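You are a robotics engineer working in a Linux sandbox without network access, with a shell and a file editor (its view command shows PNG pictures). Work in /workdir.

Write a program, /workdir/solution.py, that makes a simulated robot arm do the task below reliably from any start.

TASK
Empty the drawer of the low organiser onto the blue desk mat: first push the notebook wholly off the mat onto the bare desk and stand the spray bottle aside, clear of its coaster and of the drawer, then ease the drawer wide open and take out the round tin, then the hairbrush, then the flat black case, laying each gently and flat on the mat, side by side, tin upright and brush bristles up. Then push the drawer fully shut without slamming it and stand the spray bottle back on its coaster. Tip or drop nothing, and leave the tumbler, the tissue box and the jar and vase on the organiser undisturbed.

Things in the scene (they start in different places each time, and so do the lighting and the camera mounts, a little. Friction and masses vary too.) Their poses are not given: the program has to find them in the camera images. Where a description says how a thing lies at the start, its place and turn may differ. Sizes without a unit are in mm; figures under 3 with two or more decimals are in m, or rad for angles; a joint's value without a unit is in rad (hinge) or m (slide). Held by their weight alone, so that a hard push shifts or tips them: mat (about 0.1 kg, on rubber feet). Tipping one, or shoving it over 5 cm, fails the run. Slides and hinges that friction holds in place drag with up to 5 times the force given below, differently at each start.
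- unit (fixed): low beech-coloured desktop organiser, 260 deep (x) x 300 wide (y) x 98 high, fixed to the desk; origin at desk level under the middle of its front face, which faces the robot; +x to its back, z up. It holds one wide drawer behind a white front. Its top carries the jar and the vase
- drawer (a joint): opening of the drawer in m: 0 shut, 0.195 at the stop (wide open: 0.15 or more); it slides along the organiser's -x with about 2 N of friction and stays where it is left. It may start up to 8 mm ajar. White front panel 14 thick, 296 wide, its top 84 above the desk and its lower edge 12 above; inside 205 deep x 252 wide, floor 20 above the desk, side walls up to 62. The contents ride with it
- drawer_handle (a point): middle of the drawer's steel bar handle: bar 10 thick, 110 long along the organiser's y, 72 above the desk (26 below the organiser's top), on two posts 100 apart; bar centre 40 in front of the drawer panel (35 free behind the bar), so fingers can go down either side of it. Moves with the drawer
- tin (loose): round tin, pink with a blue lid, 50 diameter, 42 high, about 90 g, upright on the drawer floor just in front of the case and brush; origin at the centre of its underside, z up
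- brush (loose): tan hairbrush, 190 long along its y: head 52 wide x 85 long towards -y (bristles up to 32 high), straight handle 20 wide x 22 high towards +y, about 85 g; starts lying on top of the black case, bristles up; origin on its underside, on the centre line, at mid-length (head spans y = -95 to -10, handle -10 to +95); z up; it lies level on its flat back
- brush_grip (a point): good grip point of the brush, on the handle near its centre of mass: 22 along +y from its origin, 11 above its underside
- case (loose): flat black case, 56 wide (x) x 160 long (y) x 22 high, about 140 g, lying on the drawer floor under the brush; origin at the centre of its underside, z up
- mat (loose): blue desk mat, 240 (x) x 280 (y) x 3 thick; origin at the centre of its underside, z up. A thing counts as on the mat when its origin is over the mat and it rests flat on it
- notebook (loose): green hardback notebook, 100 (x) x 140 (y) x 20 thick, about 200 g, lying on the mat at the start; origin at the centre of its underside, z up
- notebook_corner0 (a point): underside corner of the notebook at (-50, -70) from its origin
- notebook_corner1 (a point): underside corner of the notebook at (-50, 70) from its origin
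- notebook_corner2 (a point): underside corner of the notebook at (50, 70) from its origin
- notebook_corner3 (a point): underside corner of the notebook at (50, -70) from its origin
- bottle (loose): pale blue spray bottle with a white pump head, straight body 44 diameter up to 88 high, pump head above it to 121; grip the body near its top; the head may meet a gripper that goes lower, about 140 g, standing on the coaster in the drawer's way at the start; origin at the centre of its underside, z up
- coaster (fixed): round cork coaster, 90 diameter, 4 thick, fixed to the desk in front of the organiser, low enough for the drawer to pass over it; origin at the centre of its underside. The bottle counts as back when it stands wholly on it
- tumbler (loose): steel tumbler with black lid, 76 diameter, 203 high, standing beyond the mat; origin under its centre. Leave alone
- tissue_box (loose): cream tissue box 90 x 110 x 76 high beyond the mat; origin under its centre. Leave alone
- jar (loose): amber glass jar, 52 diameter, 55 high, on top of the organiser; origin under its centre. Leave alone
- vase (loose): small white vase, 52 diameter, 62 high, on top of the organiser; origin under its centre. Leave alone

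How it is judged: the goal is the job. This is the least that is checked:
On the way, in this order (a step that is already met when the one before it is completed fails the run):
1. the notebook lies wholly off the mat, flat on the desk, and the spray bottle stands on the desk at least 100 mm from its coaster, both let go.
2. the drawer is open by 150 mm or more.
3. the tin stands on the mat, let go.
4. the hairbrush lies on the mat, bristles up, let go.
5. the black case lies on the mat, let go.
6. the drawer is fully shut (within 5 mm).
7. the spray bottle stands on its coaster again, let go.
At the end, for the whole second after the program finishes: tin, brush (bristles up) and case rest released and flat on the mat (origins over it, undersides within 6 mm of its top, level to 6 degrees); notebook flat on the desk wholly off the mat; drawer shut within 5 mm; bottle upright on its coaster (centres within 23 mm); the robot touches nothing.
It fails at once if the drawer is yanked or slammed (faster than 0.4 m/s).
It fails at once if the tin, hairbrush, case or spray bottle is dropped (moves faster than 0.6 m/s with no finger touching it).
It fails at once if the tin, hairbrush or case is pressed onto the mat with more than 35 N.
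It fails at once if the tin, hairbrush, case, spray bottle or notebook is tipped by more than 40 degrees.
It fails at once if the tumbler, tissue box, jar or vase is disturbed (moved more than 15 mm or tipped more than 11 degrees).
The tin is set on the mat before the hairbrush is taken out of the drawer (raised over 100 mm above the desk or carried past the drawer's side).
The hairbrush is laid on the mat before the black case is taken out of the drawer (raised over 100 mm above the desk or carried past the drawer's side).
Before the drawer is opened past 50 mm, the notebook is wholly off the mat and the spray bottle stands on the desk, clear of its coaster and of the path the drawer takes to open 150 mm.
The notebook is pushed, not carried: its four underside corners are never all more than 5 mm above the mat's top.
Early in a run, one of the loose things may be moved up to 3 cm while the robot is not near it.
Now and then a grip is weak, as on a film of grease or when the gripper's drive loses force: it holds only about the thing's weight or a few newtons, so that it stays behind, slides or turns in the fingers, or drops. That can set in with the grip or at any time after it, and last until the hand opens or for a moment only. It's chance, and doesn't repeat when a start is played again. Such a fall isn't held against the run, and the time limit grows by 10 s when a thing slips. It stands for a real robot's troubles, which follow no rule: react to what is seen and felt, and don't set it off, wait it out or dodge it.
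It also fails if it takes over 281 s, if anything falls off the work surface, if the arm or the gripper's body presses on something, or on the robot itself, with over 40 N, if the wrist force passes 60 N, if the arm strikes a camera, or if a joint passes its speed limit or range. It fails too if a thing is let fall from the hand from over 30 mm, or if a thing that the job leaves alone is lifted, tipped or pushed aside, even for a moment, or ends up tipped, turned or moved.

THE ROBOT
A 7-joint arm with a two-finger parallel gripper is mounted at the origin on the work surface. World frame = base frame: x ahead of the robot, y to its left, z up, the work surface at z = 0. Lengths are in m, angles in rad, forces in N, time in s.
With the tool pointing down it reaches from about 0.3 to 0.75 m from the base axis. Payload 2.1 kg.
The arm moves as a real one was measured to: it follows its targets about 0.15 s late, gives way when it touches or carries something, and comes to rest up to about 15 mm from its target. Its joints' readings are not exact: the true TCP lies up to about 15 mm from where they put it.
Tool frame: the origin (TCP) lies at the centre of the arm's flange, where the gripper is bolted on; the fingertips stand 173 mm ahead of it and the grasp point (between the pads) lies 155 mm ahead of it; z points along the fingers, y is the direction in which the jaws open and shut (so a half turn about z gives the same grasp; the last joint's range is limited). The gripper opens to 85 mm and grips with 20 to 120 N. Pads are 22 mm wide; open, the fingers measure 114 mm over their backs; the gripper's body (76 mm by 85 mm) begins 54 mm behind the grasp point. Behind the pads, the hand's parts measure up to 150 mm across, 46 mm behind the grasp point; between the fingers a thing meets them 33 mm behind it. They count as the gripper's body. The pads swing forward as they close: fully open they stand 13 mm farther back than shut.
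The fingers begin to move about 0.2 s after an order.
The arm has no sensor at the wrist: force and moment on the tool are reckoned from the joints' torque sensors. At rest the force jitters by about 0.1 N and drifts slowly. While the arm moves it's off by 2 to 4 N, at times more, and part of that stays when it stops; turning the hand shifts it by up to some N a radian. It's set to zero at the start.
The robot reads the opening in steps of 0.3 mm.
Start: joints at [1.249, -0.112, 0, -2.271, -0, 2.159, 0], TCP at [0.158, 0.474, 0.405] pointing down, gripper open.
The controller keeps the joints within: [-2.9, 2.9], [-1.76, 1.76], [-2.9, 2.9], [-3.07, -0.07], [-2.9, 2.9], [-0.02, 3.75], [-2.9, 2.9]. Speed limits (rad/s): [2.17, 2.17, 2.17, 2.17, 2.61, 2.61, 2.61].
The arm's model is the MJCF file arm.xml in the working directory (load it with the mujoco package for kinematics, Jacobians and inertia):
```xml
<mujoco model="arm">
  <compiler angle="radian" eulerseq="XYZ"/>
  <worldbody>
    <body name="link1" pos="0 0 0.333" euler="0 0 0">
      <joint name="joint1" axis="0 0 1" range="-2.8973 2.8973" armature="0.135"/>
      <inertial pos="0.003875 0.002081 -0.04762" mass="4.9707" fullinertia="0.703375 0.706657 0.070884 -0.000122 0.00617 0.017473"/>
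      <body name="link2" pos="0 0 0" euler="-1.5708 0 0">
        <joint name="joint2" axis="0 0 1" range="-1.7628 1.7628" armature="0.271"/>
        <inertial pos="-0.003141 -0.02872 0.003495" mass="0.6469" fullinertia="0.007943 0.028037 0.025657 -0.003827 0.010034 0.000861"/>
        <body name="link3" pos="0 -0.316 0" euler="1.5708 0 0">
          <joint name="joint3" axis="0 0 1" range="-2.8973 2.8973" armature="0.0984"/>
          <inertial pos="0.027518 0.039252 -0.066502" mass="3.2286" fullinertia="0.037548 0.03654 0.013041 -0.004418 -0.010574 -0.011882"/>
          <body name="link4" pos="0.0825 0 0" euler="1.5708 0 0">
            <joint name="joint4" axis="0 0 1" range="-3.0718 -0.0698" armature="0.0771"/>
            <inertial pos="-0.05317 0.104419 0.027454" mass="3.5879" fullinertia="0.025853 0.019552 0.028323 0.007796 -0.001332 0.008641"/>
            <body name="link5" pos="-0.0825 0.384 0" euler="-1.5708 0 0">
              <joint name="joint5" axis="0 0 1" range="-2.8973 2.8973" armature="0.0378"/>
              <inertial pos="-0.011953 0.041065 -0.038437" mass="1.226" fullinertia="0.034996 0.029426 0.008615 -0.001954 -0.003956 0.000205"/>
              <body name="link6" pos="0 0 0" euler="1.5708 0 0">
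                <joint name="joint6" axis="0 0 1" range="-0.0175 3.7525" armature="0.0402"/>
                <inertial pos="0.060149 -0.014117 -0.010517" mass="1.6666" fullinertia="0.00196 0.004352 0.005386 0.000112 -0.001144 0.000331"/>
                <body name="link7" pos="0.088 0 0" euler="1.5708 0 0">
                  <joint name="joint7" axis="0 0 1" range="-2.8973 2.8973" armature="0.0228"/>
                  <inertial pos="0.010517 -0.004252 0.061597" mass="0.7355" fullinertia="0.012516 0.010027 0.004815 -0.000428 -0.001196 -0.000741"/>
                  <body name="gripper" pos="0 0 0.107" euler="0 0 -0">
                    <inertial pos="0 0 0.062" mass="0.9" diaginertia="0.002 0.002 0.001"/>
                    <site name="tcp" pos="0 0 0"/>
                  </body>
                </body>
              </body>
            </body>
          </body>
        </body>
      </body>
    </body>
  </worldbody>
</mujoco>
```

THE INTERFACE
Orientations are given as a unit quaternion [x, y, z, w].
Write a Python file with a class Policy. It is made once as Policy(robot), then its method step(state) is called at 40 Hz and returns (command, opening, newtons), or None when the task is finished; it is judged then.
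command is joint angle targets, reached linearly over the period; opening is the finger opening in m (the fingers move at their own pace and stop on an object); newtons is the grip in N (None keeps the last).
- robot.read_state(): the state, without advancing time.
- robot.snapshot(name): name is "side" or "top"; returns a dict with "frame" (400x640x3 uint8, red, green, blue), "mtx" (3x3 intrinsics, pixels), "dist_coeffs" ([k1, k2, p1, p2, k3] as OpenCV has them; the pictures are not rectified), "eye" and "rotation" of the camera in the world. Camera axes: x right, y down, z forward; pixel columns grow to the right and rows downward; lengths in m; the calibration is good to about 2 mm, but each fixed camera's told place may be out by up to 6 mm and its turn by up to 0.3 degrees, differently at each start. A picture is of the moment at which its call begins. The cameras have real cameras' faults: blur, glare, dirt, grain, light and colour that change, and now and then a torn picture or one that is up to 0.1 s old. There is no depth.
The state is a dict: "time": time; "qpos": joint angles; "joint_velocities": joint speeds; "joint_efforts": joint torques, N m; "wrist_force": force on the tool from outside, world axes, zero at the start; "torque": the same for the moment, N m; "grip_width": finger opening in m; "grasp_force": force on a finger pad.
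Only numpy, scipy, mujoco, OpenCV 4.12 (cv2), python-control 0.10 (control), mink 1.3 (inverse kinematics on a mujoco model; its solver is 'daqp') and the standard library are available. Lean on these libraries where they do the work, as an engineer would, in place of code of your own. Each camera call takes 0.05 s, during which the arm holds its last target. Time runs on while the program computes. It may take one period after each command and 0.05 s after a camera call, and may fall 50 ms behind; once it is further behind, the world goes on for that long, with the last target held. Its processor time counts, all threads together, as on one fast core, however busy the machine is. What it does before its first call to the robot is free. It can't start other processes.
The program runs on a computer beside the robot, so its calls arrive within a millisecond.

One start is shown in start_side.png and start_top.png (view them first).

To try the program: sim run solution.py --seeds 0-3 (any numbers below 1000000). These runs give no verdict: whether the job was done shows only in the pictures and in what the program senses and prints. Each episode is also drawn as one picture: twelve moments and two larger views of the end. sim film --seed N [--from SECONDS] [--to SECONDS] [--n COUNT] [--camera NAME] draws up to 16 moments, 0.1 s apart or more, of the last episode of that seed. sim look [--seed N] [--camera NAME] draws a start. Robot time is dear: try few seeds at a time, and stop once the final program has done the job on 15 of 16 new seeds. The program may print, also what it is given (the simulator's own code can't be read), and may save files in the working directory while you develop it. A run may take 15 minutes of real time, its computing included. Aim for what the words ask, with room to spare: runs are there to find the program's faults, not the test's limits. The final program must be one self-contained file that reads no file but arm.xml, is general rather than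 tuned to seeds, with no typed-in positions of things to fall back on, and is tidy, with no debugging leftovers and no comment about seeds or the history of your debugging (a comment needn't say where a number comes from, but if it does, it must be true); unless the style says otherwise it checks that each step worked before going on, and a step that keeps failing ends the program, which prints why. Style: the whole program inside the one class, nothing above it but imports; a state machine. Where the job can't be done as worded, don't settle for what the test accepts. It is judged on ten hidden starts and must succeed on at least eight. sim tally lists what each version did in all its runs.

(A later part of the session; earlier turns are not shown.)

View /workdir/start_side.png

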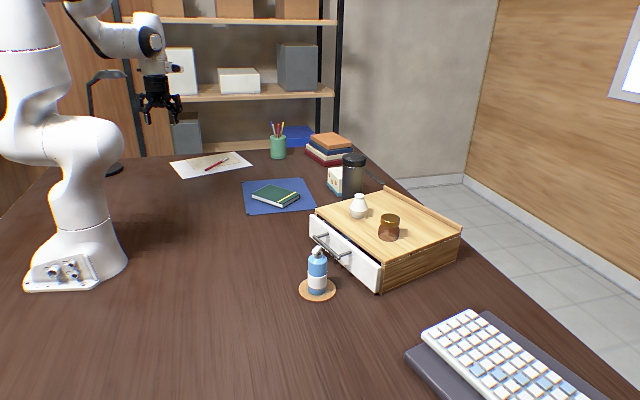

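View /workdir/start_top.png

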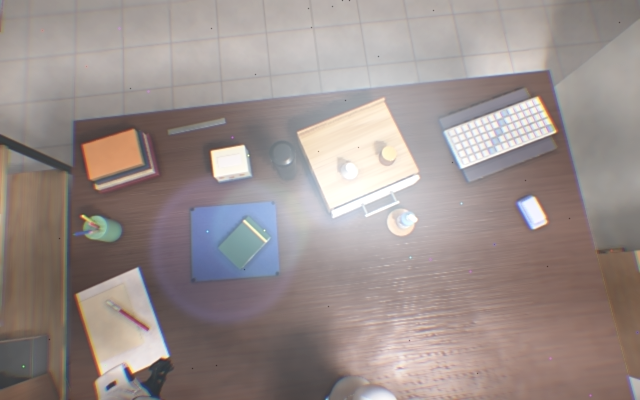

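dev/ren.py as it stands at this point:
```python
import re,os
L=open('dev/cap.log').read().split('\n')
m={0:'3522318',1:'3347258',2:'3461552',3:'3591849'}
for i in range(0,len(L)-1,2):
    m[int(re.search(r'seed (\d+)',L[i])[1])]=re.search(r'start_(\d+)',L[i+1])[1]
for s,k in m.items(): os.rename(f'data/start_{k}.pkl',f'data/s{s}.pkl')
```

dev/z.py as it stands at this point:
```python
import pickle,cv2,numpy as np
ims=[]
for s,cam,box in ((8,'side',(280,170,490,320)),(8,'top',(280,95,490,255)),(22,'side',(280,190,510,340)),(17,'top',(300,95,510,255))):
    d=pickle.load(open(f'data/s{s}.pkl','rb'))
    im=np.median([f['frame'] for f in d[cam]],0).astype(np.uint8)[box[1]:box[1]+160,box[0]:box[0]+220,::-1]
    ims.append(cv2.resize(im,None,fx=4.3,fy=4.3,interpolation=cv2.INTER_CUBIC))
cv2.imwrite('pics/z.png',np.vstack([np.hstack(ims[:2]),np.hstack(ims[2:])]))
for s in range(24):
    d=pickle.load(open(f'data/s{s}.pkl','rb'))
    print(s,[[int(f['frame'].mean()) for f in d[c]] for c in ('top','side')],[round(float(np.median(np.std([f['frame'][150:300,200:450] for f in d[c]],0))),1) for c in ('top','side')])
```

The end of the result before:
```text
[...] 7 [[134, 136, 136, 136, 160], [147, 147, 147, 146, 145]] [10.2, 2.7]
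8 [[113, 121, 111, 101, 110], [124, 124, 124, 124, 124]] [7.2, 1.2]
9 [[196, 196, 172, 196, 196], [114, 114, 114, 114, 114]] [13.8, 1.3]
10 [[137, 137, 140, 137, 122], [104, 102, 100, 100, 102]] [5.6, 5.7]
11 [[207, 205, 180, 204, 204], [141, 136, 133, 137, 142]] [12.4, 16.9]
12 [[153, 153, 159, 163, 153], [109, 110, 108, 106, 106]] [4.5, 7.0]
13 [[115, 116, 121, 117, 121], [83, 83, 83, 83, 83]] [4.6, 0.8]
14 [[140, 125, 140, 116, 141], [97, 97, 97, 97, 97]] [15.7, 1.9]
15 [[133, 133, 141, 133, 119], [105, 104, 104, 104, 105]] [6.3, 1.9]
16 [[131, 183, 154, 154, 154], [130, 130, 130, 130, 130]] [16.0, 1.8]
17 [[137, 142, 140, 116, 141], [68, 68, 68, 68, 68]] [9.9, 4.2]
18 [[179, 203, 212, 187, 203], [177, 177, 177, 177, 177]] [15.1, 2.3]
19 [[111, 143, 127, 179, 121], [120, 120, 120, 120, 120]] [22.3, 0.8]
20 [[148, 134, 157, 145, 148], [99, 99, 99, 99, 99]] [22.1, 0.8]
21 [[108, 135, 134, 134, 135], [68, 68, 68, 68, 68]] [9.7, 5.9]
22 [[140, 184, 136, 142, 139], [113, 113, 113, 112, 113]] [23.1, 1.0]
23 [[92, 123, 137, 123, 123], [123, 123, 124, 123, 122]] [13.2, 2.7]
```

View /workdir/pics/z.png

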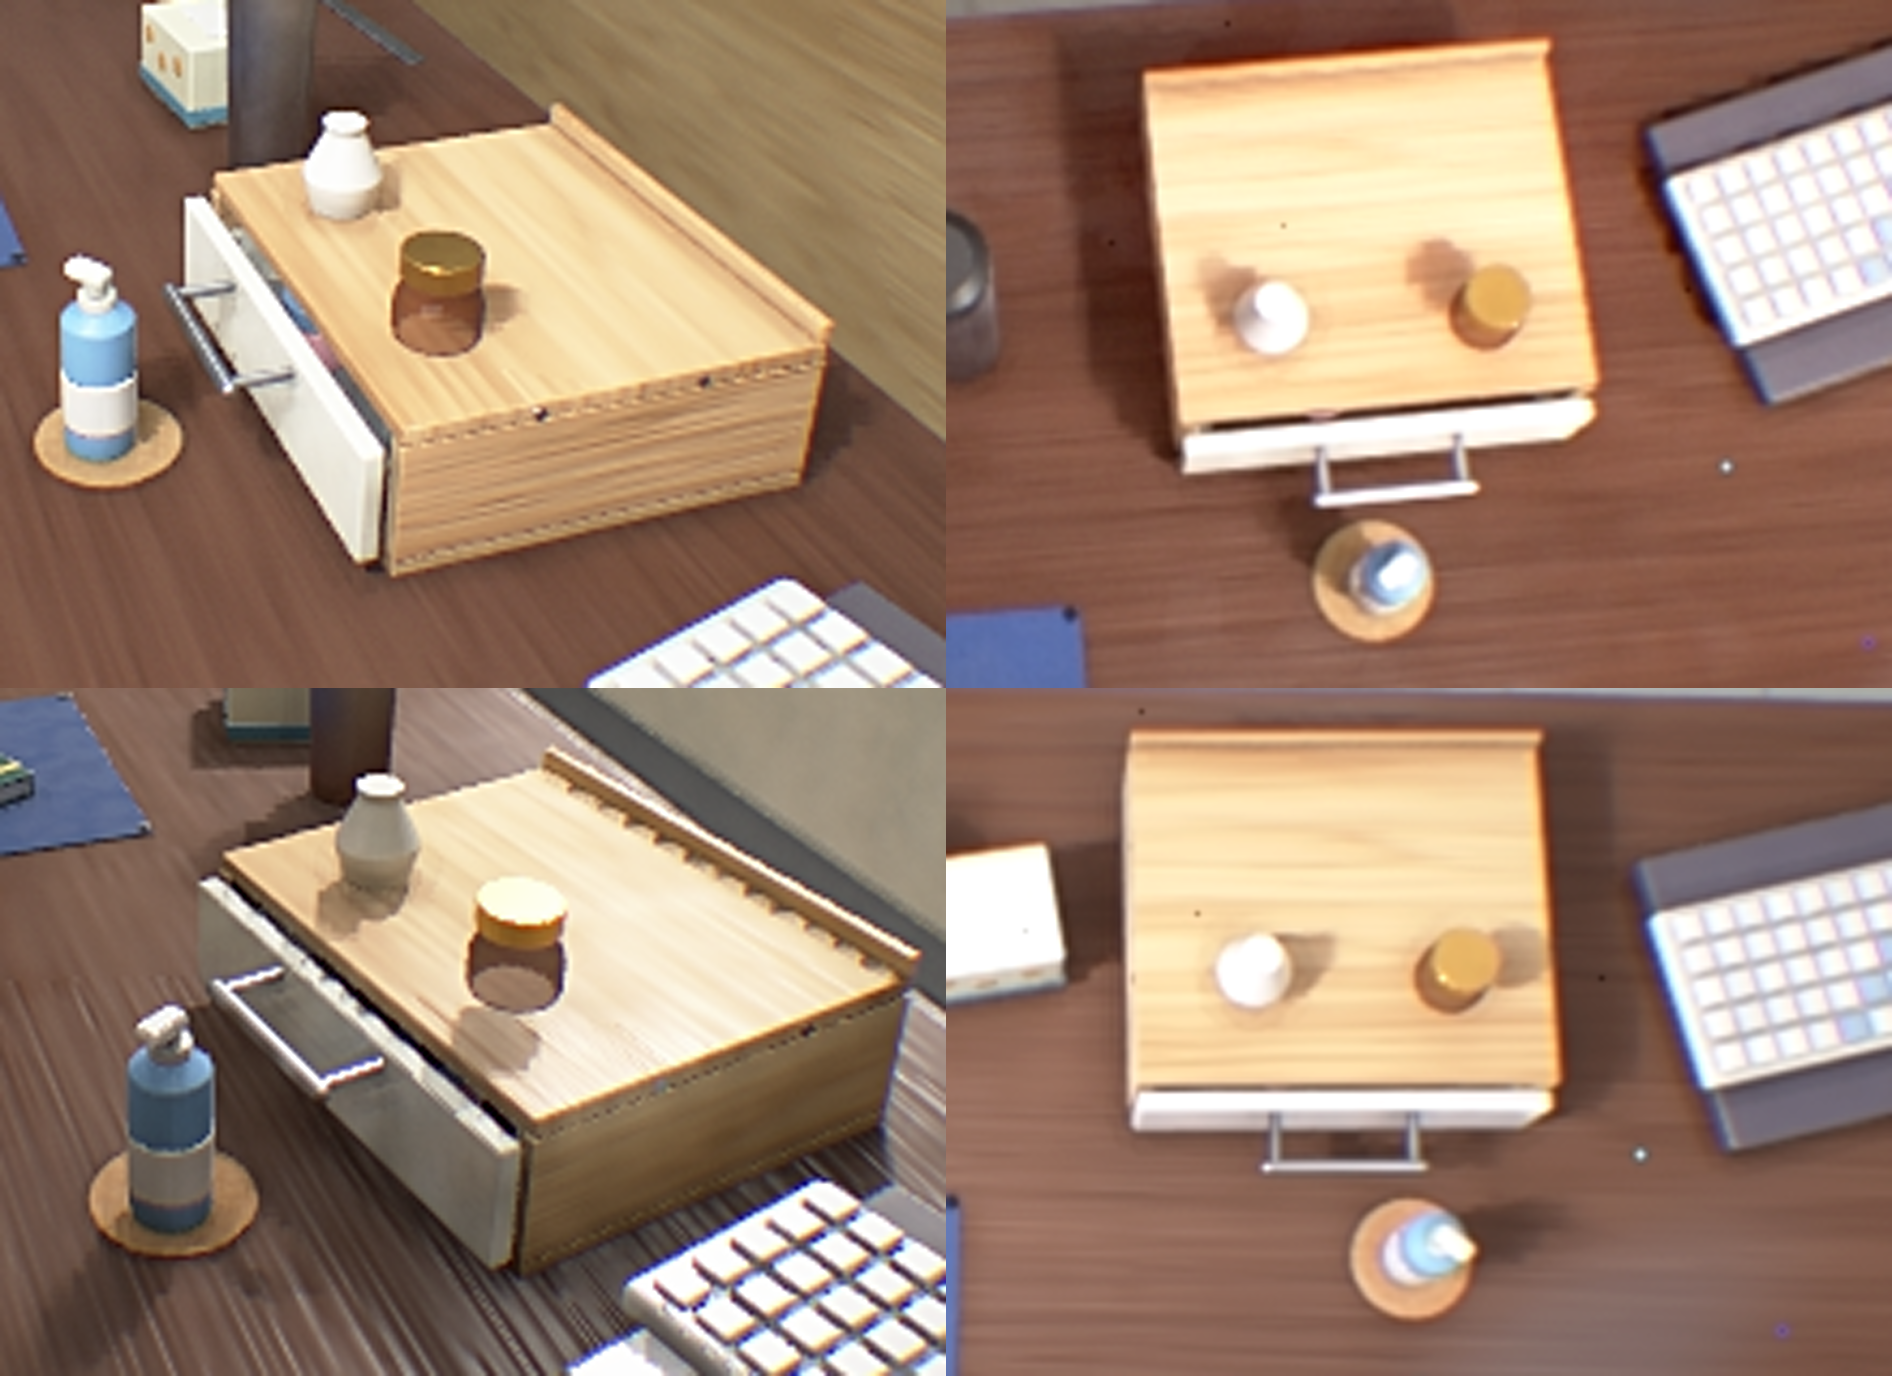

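```bash
cd /workdir; cat > dev/v0.py <<'E'
import numpy as np, cv2, pickle, time
from scipy.spatial.transform import Rotation
def make_view(shots):
    fr=np.array([s['frame'] for s in shots],np.float32)
    m=fr.mean((1,2),keepdims=True)
    fr*=m.mean(0)/m
    img=(fr.sum(0)-fr.max(0)-fr.min(0))/(len(fr)-2)
    s=shots[0]
    v=dict(img=img,K=np.array(s['mtx']),D=np.array(s['dist_coeffs']),eye=np.array(s['eye']),R=Rotation.from_quat(s['rotation']).as_matrix())
    return v
def project(v,P):
    c=(P-v['eye'])@v['R']
    x=c[...,0]/c[...,2];y=c[...,1]/c[...,2]
    k1,k2,p1,p2,k3=v['D'];r=x*x+y*y
    g=1+r*(k1+r*(k2+r*k3))
    K=v['K']
    return np.stack([K[0,0]*(x*g+2*p1*x*y+p2*(r+2*x*x))+K[0,2],K[1,1]*(y*g+p1*(r+2*y*y)+2*p2*x*y)+K[1,2]],-1).astype(np.float32)
def ortho(v,z,res=.002,box=(0,1,-.7,.8)):
    X,Y=np.meshgrid(np.arange(box[1],box[0],-res),np.arange(box[3],box[2],-res),indexing='ij')
    uv=project(v,np.stack([X,Y,X*0+z],-1))
    return cv2.remap(v['img'],uv,None,cv2.INTER_CUBIC)
if __name__=='__main__':
    ims=[]
    for s in (0,4,11,20):
        d=pickle.load(open(f'data/s{s}.pkl','rb'))
        row=[]
        for c in ('top','side'):
            v=make_view(d[c]); o=np.clip(ortho(v,0,.00166),0,255).astype(np.uint8)[:,:,::-1].copy()
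            for x in np.arange(0,1,.1): cv2.line(o,(0,int((1-x)/.00166)),(999,int((1-x)/.00166)),(0,255,0),1); cv2.putText(o,'%.1f'%x,(0,int((1-x)/.00166)),0,.5,(0,0,255),1)
            for y in np.arange(-.7,.8,.1): cv2.line(o,(int((.8-y)/.00166),0),(int((.8-y)/.00166),999),(0,255,0),1); cv2.putText(o,'%.1f'%y,(int((.8-y)/.00166),12),0,.5,(0,0,255),1)
            row.append(o)
        ims.append(row)
    cv2.imwrite('pics/z.png',np.vstack([np.hstack([ims[0][0],ims[1][0]]),np.hstack([ims[3][0],ims[2][0]]),np.hstack([ims[0][1],ims[2][1]])]))
E
python3 dev/v0.py
```

View /workdir/pics/z.png

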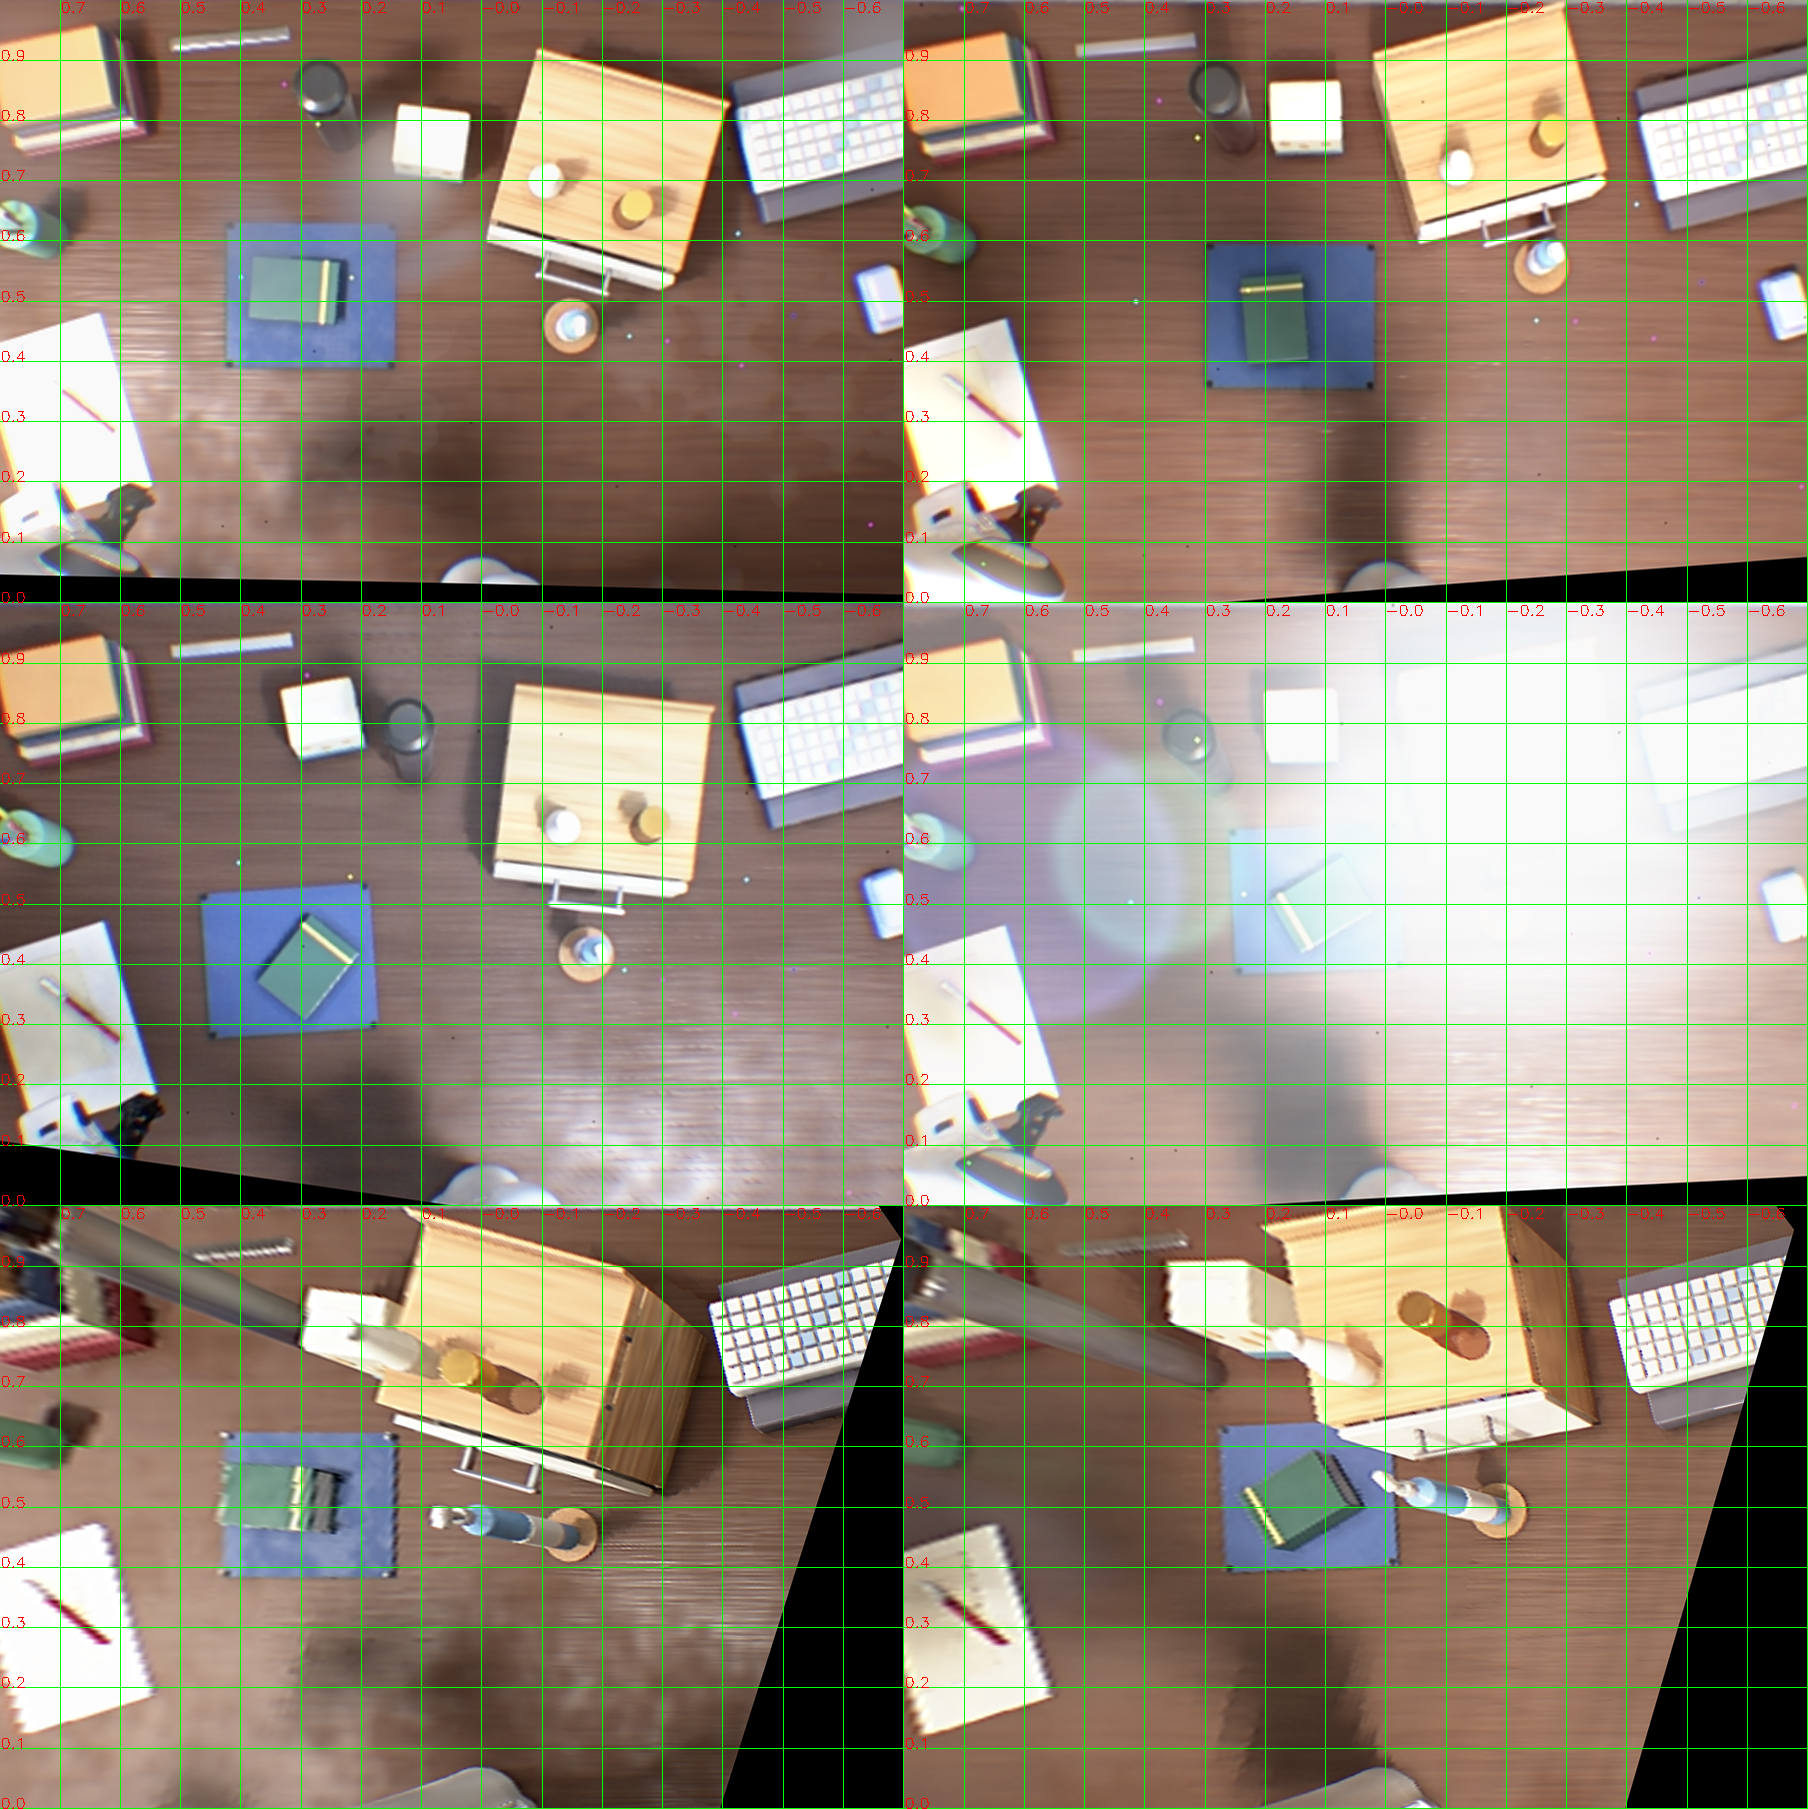

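```bash
cd /workdir; cat > dev/vis.py <<'E'
import numpy as np, cv2, pickle, time, itertools
from scipy.spatial.transform import Rotation
class V:
    BRIGHT, DARK, BLUE, GREEN, PLAIN = (1.,0,0), (-1.,0,0), (0,2.,0), (0,0,5.), (0.,0,0)
    BLURS=(4.0,2.0,0.7)
    def __init__(self): self.rng=np.random.default_rng(0)
    def develop(self, shots):
        frames=[s['frame'] for s in shots]
        img=np.mean(frames,axis=0,dtype=np.float32)
        log=np.log(img+np.float32(0.25*img.mean()))
        chan=cv2.transform(log,np.array([[.25,.5,.25],[-1,0,1],[-.5,1,-.5]],np.float32))
        grads=[]
        for sigma in self.BLURS:
            b=cv2.GaussianBlur(chan,(0,0),sigma)
            k=np.hypot(sigma,0.8)*2.5/8
            grads.append((cv2.Sobel(b,-1,1,0,scale=k),cv2.Sobel(b,-1,0,1,scale=k)))
        s=shots[0]
        return dict(img=img,chan=chan,grads=grads,K=np.array(s['mtx']),D=np.array(s['dist_coeffs']),eye=np.array(s['eye']),R=Rotation.from_quat(s['rotation']).as_matrix())
    def project(self,v,P):
        c=(P-v['eye'].astype(np.float32))@v['R'].astype(np.float32)
        x=c[...,0]/c[...,2];y=c[...,1]/c[...,2]
        k1,k2,p1,p2,k3=v['D'].tolist();r=x*x+y*y
        g=1+r*(k1+r*(k2+r*k3))
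        (fx,_,cx),(_,fy,cy),_=v['K'].tolist()
        return (fx*(x*g+2*p1*x*y+p2*(r+2*x*x))+cx).astype(np.float32),(fy*(y*g+p1*(r+2*y*y)+2*p2*x*y)+cy).astype(np.float32)
    def outline(self,pts,normal,tint,gap,closed=True,weight=1.,slides=0.):
        pts=np.array(pts,float); rows=[]
        for a,b in zip(pts, np.roll(pts,-1,0) if closed else pts[1:]):
            L=np.linalg.norm(b-a); n=max(1,round(L/gap))
            for t in (np.arange(n)+.5)/n:
                rows.append([*(a+t*(b-a)),*((b-a)/L),*normal,*tint,weight,slides])
        return np.array(rows,np.float32)
    def box(self,xs,ys,zs,gap,tint,side_tint=None,sides=1.,**kw):
        c=[(xs[0],ys[0]),(xs[1],ys[0]),(xs[1],ys[1]),(xs[0],ys[1])]
        out=[self.outline([(*p,zs[1]) for p in c],(0,0,1),tint,gap,**kw)]
        if sides:
            for a,b,n in zip(c,c[1:]+c[:1],((0,-1,0),(1,0,0),(0,1,0),(-1,0,0))):
                out.append(self.outline([(*a,zs[1]),(*a,zs[0]),(*b,zs[0]),(*b,zs[1])],n,side_tint or tint,gap,False,**{**kw,'weight':sides*kw.get('weight',1)}))
        return np.vstack(out)
    def arc(self,r,z,tint,a0=0,a1=360,n=24,**kw):
        a=np.radians(np.linspace(a0,a1,n+1)); r=r/np.cos((a[1]-a[0])/2)
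        return self.outline(np.c_[r*np.cos(a),r*np.sin(a),0*a+z],(0,0,1),tint,1,False,**kw)
    def wall(self,r,z0,z1,tint,gap,**kw):
        return np.vstack([self.outline([(0,r,z1),(0,r,z0)],(0,0,1),tint,gap,False,**kw),self.outline([(0,-r,z0),(0,-r,z1)],(0,0,1),tint,gap,False,**kw)])
    def place(self,v,m,poses,rnd):
        x,y,z,yaw,slide=(poses[:,i,None].astype(np.float32) for i in range(5))
        if rnd: yaw=np.arctan2(y-v['eye'][1],x-v['eye'][0]).astype(np.float32)
        c,s=np.cos(yaw),np.sin(yaw)
        def turn(a,b,h): return np.stack(np.broadcast_arrays(c*a-s*b,s*a+c*b,h),-1)
        P=turn(m[:,0]-slide*m[:,13],m[:,1],m[:,2])+np.stack([x,y,z],-1)
        T=turn(*m[:,3:6].T); N=turn(*m[:,6:9].T)
        ray=v['eye'].astype(np.float32)-P
        facing=np.einsum('...i,...i',N,ray)
        u,w=self.project(v,P); u2,w2=self.project(v,P+np.float32(.002)*T)
        du,dw=u2-u,w2-w; L=np.hypot(du,dw)+1e-6
        wt=m[:,12]*np.clip(facing/.15,0,1)*np.minimum(L/.5,1)
        return u,w,dw/L,-du/L,wt
    def score(self,v,m,poses,level,rnd=False):
        u,w,nx,ny,wt=self.place(v,m,poses,rnd)
        gx,gy=(cv2.remap(g,u,w,cv2.INTER_LINEAR) for g in v['grads'][level])
        across=gx*nx[...,None]+gy*ny[...,None]; along=gx*ny[...,None]-gy*nx[...,None]
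        k=np.float32([1,1,4])
        a=np.sqrt((across**2)@k); b=np.sqrt((along**2)@k)
        plain=(a-b)/(a+b+.25)
        t=np.einsum('nmi,mi->nm',across,m[:,9:12]); t=t/(np.abs(t)+b+.25)
        return ((plain+t)*wt).sum(1)/(wt.sum(1)+1e-6)
    def fit(self,views,m,centre,span,step,rnd=False,first=0):
        centre,span,step=(np.array(a,float) for a in (centre,span,step))
        axes=[c+np.linspace(-s,s,2*int(np.ceil(s/d))+1) if s else [c] for c,s,d in zip(centre,span,step)]
        poses=np.stack(np.meshgrid(*axes),-1).reshape(-1,5)
        def sc(p,level,mm): return np.concatenate([np.mean([self.score(v,mm,p[i:i+1000],level,rnd) for v in views],0) for i in range(0,len(p),1000)])
        s=sc(poses,first,m[::3] if len(m)>90 else m)
        spread=step*(span>0)*.6
        for it,(keep,level) in enumerate(((60,1),(40,1),(30,2),(20,2),(12,2),(8,2),(6,2),(4,2),(4,2))):
            best=poses[np.argsort(-s)[:keep]]
            poses=np.repeat(best,max(10,160//keep),0)
            poses=np.vstack([best,np.clip(poses+self.rng.normal(size=poses.shape)*spread,centre-span,centre+span)])
            s=sc(poses,max(level,first),m); spread=spread*.68
        i=np.argmax(s)
        return poses[i],float(s[i])
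    def models(self):
        W=(.7,-.5,0)
        unit=np.vstack([self.box((0,.26),(-.15,.15),(0,.098),.02,W,sides=.7)])
        unit=unit[~((unit[:,0]>.2599)&(unit[:,2]>.0979))]
        unit=unit[~(unit[:,6]<-.5)]
        unit[(unit[:,0]<1e-4)&(unit[:,2]>.0979),9:12]=(0,-1.5,0)
        lip=self.outline([(.26,-.15,.11),(.26,.15,.11)],(0,0,1),W,.02,False)
        panel=self.box((-.014,0),(-.148,.148),(.012,.084),.02,(.7,.7,0),slides=1.)
        panel=panel[~((panel[:,0]<-.0139)&(panel[:,2]>.0839)&(np.abs(panel[:,4])>.5)&(panel[:,8]>.5))]
        bar=self.box((-.059,-.049),(-.055,.055),(0,.072),.014,self.BRIGHT,sides=0,slides=1.)
        self.unit=np.vstack([unit,lip,panel,bar])
        self.mat=self.box((-.12,.12),(-.14,.14),(0,.003),.016,self.BLUE,sides=0)
        self.notebook=self.box((-.05,.05),(-.07,.07),(0,.02),.01,self.GREEN,self.PLAIN,sides=.5)
        self.coaster=self.arc(.045,.004,W,n=36)
        B=self.BLUE
        self.bottle=np.vstack([self.wall(.022,0,.088,(.4,1.5,0),.006),self.arc(.022,0,B,90,270,8),self.arc(.022,.088,B,-90,90,8),self.arc(.022,.048,(-.3,1.5,0),90,270,8)])
    def draw(self,v,m,pose,rnd,im,k,off,col=(0,0,255)):
        u,w,nx,ny,wt=self.place(v,m,pose[None],rnd)
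        for a,b,c in zip(u[0],w[0],wt[0]):
            if c>.1: cv2.circle(im,(int(((a+.5-off[0])*k-.5)*16),int(((b+.5-off[1])*k-.5)*16)),16,col,-1,cv2.LINE_AA,4)
if __name__=='__main__':
    o=V(); o.models(); np.set_printoptions(precision=4,suppress=True,linewidth=200)
    out={'top':[],'side':[]}
    for s in range(24):
        d=pickle.load(open(f'data/s{s}.pkl','rb')); t=time.process_time()
        vs=[o.develop(d[c]) for c in ('top','side')]
        u,su=o.fit(vs,o.unit,(.6,0,0,0,.004),(.2,.45,0,.6,0),(.02,.02,1,.12,1))
        m,sm=o.fit(vs,o.mat,(.5,0,0,0,0),(.25,.5,0,.6,0),(.02,.02,1,.15,1))
        n,sn=o.fit(vs,o.notebook,(*m[:2],.003,0,0),(.12,.14,0,1.6,0),(.012,.012,1,.16,1),first=1)
        cc=u[:2]-.13*np.array([np.cos(u[3]),np.sin(u[3])])
        c,sc=o.fit(vs,o.coaster,(*cc,0,0,0),(.12,.15,0,0,0),(.008,.008,1,1,1),True,1)
        b,sb=o.fit(vs,o.bottle,(*c[:2],.004,0,0),(.06,.06,0,0,0),(.005,.005,1,1,1),True,1)
        print(s,'t',round(time.process_time()-t,2),u,m[[0,1,3]],np.array([su,sm,sn,sc,sb]).round(2), 'c-u',(Rotation.from_euler('z',-u[3]).apply(c[:3]-u[:3]))[:2])
        res=[]
        for cam,v,box in zip(('top','side'),vs,((150,80,510,320),(190,130,550,370))):
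            im=np.clip(v['img'][box[1]:box[3],box[0]:box[2],::-1]*130/v['img'].mean(),0,255).astype(np.uint8); k=2.7
            im=cv2.resize(im,None,fx=k,fy=k,interpolation=cv2.INTER_CUBIC); r=[]
            for mod,p,sp,rnd in ((o.unit,u,(.02,.025,0,.04,.008),0),(o.mat,m,(.02,.025,0,.06,0),0),(o.notebook,n,(.02,.025,0,.1,0),0),(o.coaster,c,(.02,.025,0,0,0),1),(o.bottle,b,(.02,.025,0,0,0),1)):
                p,q=o.fit([v],mod,p,sp,(.005,.005,1,.03,.005),rnd,1); r.append((p,q))
                o.draw(v,mod,p,rnd,im,k,box)
            res.append(r); cv2.putText(im,str(s),(5,20),0,.7,(0,0,255),2); out[cam].append(im)
        print('     ',' | '.join('%s %.2f %.2f'%(((b[0]-a[0])[[0,1,3,4][:4 if i==0 else 3 if i<3 else 2]]*1000).round().astype(int),a[1],b[1]) for i,(a,b) in enumerate(zip(*res))),'slide',res[0][0][0][4].round(4))
    for j,ss in enumerate(((0,4,8),(9,11,21))):
        cv2.imwrite(f'pics/z{j}.png',np.vstack([np.hstack([out['top'][s],out['side'][s]]) for s in ss]))
E
OMP_NUM_THREADS=1 OPENBLAS_NUM_THREADS=1 python3 dev/vis.py
```

View /workdir/pics/z0.png

```text
0 t 0.86 [ 0.5714 -0.1555  0.     -0.2733  0.004 ] [ 0.5062  0.2834 -0.0104] [0.95 1.18 0.88 0.88 0.99] c-u [-0.1123 -0.0243]
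      [-9 -3 -2 -2] 1.20 1.08 | [-7 -1  7] 1.16 1.29 | [-6 -4 -8] 0.94 0.94 | [-5 -4] 1.11 0.87 | [-5 -3] 1.09 1.03 slide 0.0092
1 t 0.79 [ 0.6113 -0.2187  0.      0.0942  0.004 ] [ 0.5113  0.1643 -0.1129] [0.72 1.07 0.82 0.67 0.9 ] c-u [-0.115  -0.0342]
      [  0 -20   3  -4] 0.94 0.91 | [  4 -19  -7] 1.28 1.38 | [  6 -19 -30] 1.09 0.95 | [  5 -17] 1.04 1.09 | [  4 -13] 1.02 1.14 slide 0.0024
2 t 0.74 [ 0.6629 -0.1495  0.     -0.0553  0.004 ] [ 0.5499  0.2841 -0.0001] [0.84 1.25 0.94 0.84 0.92] c-u [-0.1111 -0.0177]
      [ 2  3 -1  3] 1.12 0.82 | [-4  2 -9] 1.30 1.24 | [ -5   7 -17] 1.08 0.89 | [-3  4] 1.10 0.71 | [-5  8] 1.10 0.90 slide -0.004
3 t 0.72 [ 0.6217 -0.2711  0.      0.2443  0.004 ] [ 0.5539  0.1143 -0.0515] [0.8  1.23 1.13 0.75 1.01] c-u [-0.115   0.0211]
      [-1  3 -3 -2] 0.90 0.73 | [ -2  -8 -12] 1.35 1.19 | [ 0 -4 -3] 1.19 1.10 | [0 4] 0.81 0.74 | [-2  8] 1.05 1.04 slide 0.0042
4 t 0.82 [ 0.6509 -0.1924  0.      0.2771  0.004 ] [ 0.4757  0.1585 -0.0041] [0.89 1.38 1.01 0.8  1.09] c-u [-0.1057 -0.0387]
      [ 5 -1  8  4] 1.08 0.77 | [ 1 -3  0] 1.36 1.42 | [ -1  -4 -22] 1.08 0.95 | [ 3 -3] 0.86 0.83 | [4 1] 1.06 1.17 slide 0.0021
5 t 0.78 [ 0.6007 -0.1995  0.      0.2123  0.004 ] [0.5152 0.1313 0.0723] [0.73 1.11 0.98 0.99 0.91] c-u [-0.1192  0.0192]
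      [-4  1 -2 -6] 0.91 0.71 | [-1  8 21] 1.31 0.98 | [-1  9  0] 1.13 0.94 | [2 1] 1.16 0.85 | [0 7] 0.93 0.95 slide 0.0024
6 t 0.77 [ 0.5534 -0.1767  0.      0.0572  0.004 ] [0.5975 0.17   0.1186] [0.98 1.13 0.83 0.76 1.07] c-u [-0.1187  0.0385]
      [ 4  7 -2  0] 1.20 1.07 | [  4   6 -11] 1.35 0.98 | [  7  20 -20] 1.01 0.75 | [3 9] 0.93 0.96 | [ 3 10] 1.13 1.23 slide 0.008
7 t 0.75 [ 0.5544 -0.2458  0.      0.1444  0.004 ] [ 0.5623  0.1916 -0.028 ] [0.83 1.25 1.01 0.89 0.96] c-u [-0.1116  0.0132]
      [-9  4  2 -7] 1.05 0.85 | [ -3   6 -17] 1.34 1.22 | [ -3   4 -23] 1.10 0.98 | [-2  5] 1.01 0.97 | [-5  9] 1.00 1.11 slide 0.0033
8 t 0.78 [ 0.6269 -0.1666  0.      0.0023  0.004 ] [ 0.399   0.2066 -0.0161] [0.99 1.31 1.02 0.96 1.14] c-u [-0.1104  0.0111]
      [-8 -5  0 -6] 1.21 0.97 | [ -2 -13   2] 1.42 1.40 | [ -3  -9 -14] 1.16 0.99 | [-2 -6] 1.11 0.99 | [-2  1] 1.09 1.21 slide 0.0107
9 t 0.75 [ 0.6696 -0.1716  0.      0.1236  0.004 ] [ 0.5883  0.2038 -0.0833] [0.6  1.08 0.82 0.72 0.7 ] c-u [-0.108  -0.0255]
      [-5  0 -2  6] 0.80 0.92 | [-13   0   1] 1.25 1.27 | [-14  -1 -26] 0.96 0.99 | [-11  -2] 1.04 1.01 | [-12   0] 0.75 1.11 slide -0.0022
10 t 0.76 [ 0.5698 -0.1272  0.      0.3036  0.004 ] [ 0.5     0.2565 -0.0932] [0.89 1.11 0.88 0.91 0.96] c-u [-0.11   -0.0445]
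      [ 5  9 -1  2] 1.17 0.93 | [-2 15 -7] 1.34 1.11 | [ -1  15 -15] 1.09 0.97 | [1 8] 1.19 0.97 | [ 0 12] 1.08 1.03 slide 0.0037
11 t 0.77 [ 0.6181 -0.2062  0.      0.1851  0.004 ] [0.5138 0.119  0.0422] [0.41 0.82 0.62 0.43 0.59] c-u [-0.1192  0.0375]
      [ -2   2   7 -12] 0.08 0.78 | [  6   8 -10] 0.57 1.21 | [ 8  9 -1] 0.45 0.98 | [9 5] 0.06 0.85 | [-19 -12] 0.01 1.18 slide 0.0075
12 t 0.75 [ 0.6461 -0.1005  0.      0.0728  0.004 ] [ 0.5597  0.2502 -0.1138] [0.87 1.17 0.96 0.93 0.95] c-u [-0.1086 -0.0332]
      [-2  4 -1  3] 1.06 0.82 | [-10   2   2] 1.31 1.23 | [-10   0  -1] 1.06 1.01 | [-7  0] 1.06 1.04 | [-8  9] 0.99 1.22 slide 0.002
13 t 0.75 [ 0.6222 -0.2461  0.      0.1176  0.004 ] [0.6205 0.1087 0.0634] [0.8  1.05 0.94 0.82 0.94] c-u [-0.1276  0.0353]
      [-14  -1  -4  -7] 0.98 0.93 | [-9 -1 -8] 1.28 0.94 | [-9  3 -7] 1.05 0.92 | [-8  0] 1.07 0.90 | [-8  5] 1.07 1.01 slide 0.0035
14 t 0.76 [ 0.6271 -0.1886  0.      0.1155  0.004 ] [0.5848 0.1688 0.0635] [0.79 1.03 0.87 0.74 0.98] c-u [-0.1123  0.0551]
      [ 8 -7 -1 10] 0.88 0.91 | [ -3 -11 -13] 1.21 1.02 | [-3 -9 21] 1.07 0.84 | [ -1 -11] 0.96 0.94 | [-3 -6] 0.97 1.07 slide -0.004
15 t 0.82 [ 0.5515 -0.2272  0.      0.0549  0.004 ] [ 0.5901  0.1682 -0.0569] [0.99 1.18 1.   0.97 1.1 ] c-u [-0.1207  0.0027]
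      [-4 -4 -4 -2] 1.10 1.00 | [-2 -8 -6] 1.37 1.04 | [-2 -9  5] 1.08 0.98 | [-1 -3] 1.02 0.99 | [-3  2] 1.05 1.20 slide 0.0043
16 t 0.82 [ 0.5582 -0.1011  0.     -0.0979  0.004 ] [0.4757 0.2249 0.0849] [0.91 1.23 1.07 0.84 1.  ] c-u [-0.1213 -0.0134]
      [5 3 4 2] 1.06 0.91 | [1 2 0] 1.34 1.12 | [ 3  5 23] 1.08 1.09 | [3 1] 0.98 0.76 | [3 6] 1.11 0.99 slide 0.0046
17 t 0.79 [ 0.649  -0.1569  0.      0.0306  0.004 ] [ 0.4565  0.2587 -0.002 ] [0.88 1.33 1.02 0.85 1.07] c-u [-0.1144 -0.0602]
      [ 5 -8  9  1] 1.15 0.88 | [ 3 -9 -6] 1.35 1.37 | [  4  -9 -14] 1.12 0.99 | [ 5 -6] 1.10 0.92 | [3 0] 1.10 1.12 slide 0.002
18 t 0.78 [ 0.6377 -0.1087  0.     -0.0047  0.004 ] [0.5768 0.2424 0.0845] [0.86 1.12 0.88 0.85 1.03] c-u [-0.109  0.014]
      [-5  7  0 -6] 1.08 0.78 | [ 0 14 -6] 1.35 1.13 | [  0  11 -32] 0.97 0.94 | [0 6] 1.02 0.86 | [0 8] 1.10 1.13 slide 0.0103
19 t 0.83 [ 0.6253 -0.1965  0.      0.1122  0.004 ] [ 0.56    0.149  -0.0158] [0.89 1.26 1.07 0.84 1.07] c-u [-0.1186  0.016 ]
      [-8 -5 -5 -6] 1.02 0.83 | [ -3  -4 -14] 1.36 1.19 | [-4 -4  5] 1.13 1.04 | [-3 -5] 0.88 0.96 | [-5  0] 1.01 1.21 slide 0.0023
20 t 0.73 [ 0.5449 -0.1644  0.     -0.116   0.004 ] [0.4068 0.3166 0.0624] [1.1  1.35 1.01 0.96 1.1 ] c-u [-0.1252 -0.0231]
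      [-3  0 -1 -3] 1.14 1.09 | [-1 -8 -5] 1.30 1.45 | [ 1 -8 10] 1.09 1.03 | [ 1 -2] 0.98 0.98 | [1 4] 0.98 1.24 slide 0.0053
21 t 0.74 [ 0.6466 -0.1537  0.     -0.0569  0.004 ] [ 0.5058  0.1605 -0.076 ] [0.58 1.09 0.85 0.67 0.7 ] c-u [-0.1161  0.0525]
      [ -2 -15   3   8] 1.11 0.84 | [ -9 -10   3] 1.33 1.21 | [-10 -19  -9] 1.16 1.03 | [-10 -14] 1.12 0.88 | [-10  -9] 1.08 0.72 slide -0.004
22 t 0.72 [ 0.619  -0.2441  0.      0.1778  0.004 ] [ 0.494   0.2563 -0.023 ] [0.84 1.24 0.93 0.73 0.9 ] c-u [-0.1244 -0.0167]
      [ -8   4  -2 -10] 1.00 0.91 | [ 0 10 -4] 1.17 1.38 | [1 9 0] 0.98 0.96 | [0 4] 0.56 0.97 | [-1  8] 0.79 1.08 slide 0.0064
23 t 0.74 [ 0.5825 -0.1931  0.     -0.1149  0.004 ] [ 0.5411  0.1683 -0.0821] [0.88 1.19 0.99 0.88 0.99] c-u [-0.1108  0.0128]
      [ 4 -2  2  9] 1.14 0.94 | [-11  -2  -2] 1.33 1.27 | [-9  0  5] 1.17 0.94 | [-6 -2] 1.06 0.90 | [-7  3] 1.11 1.14 slide -0.004
```

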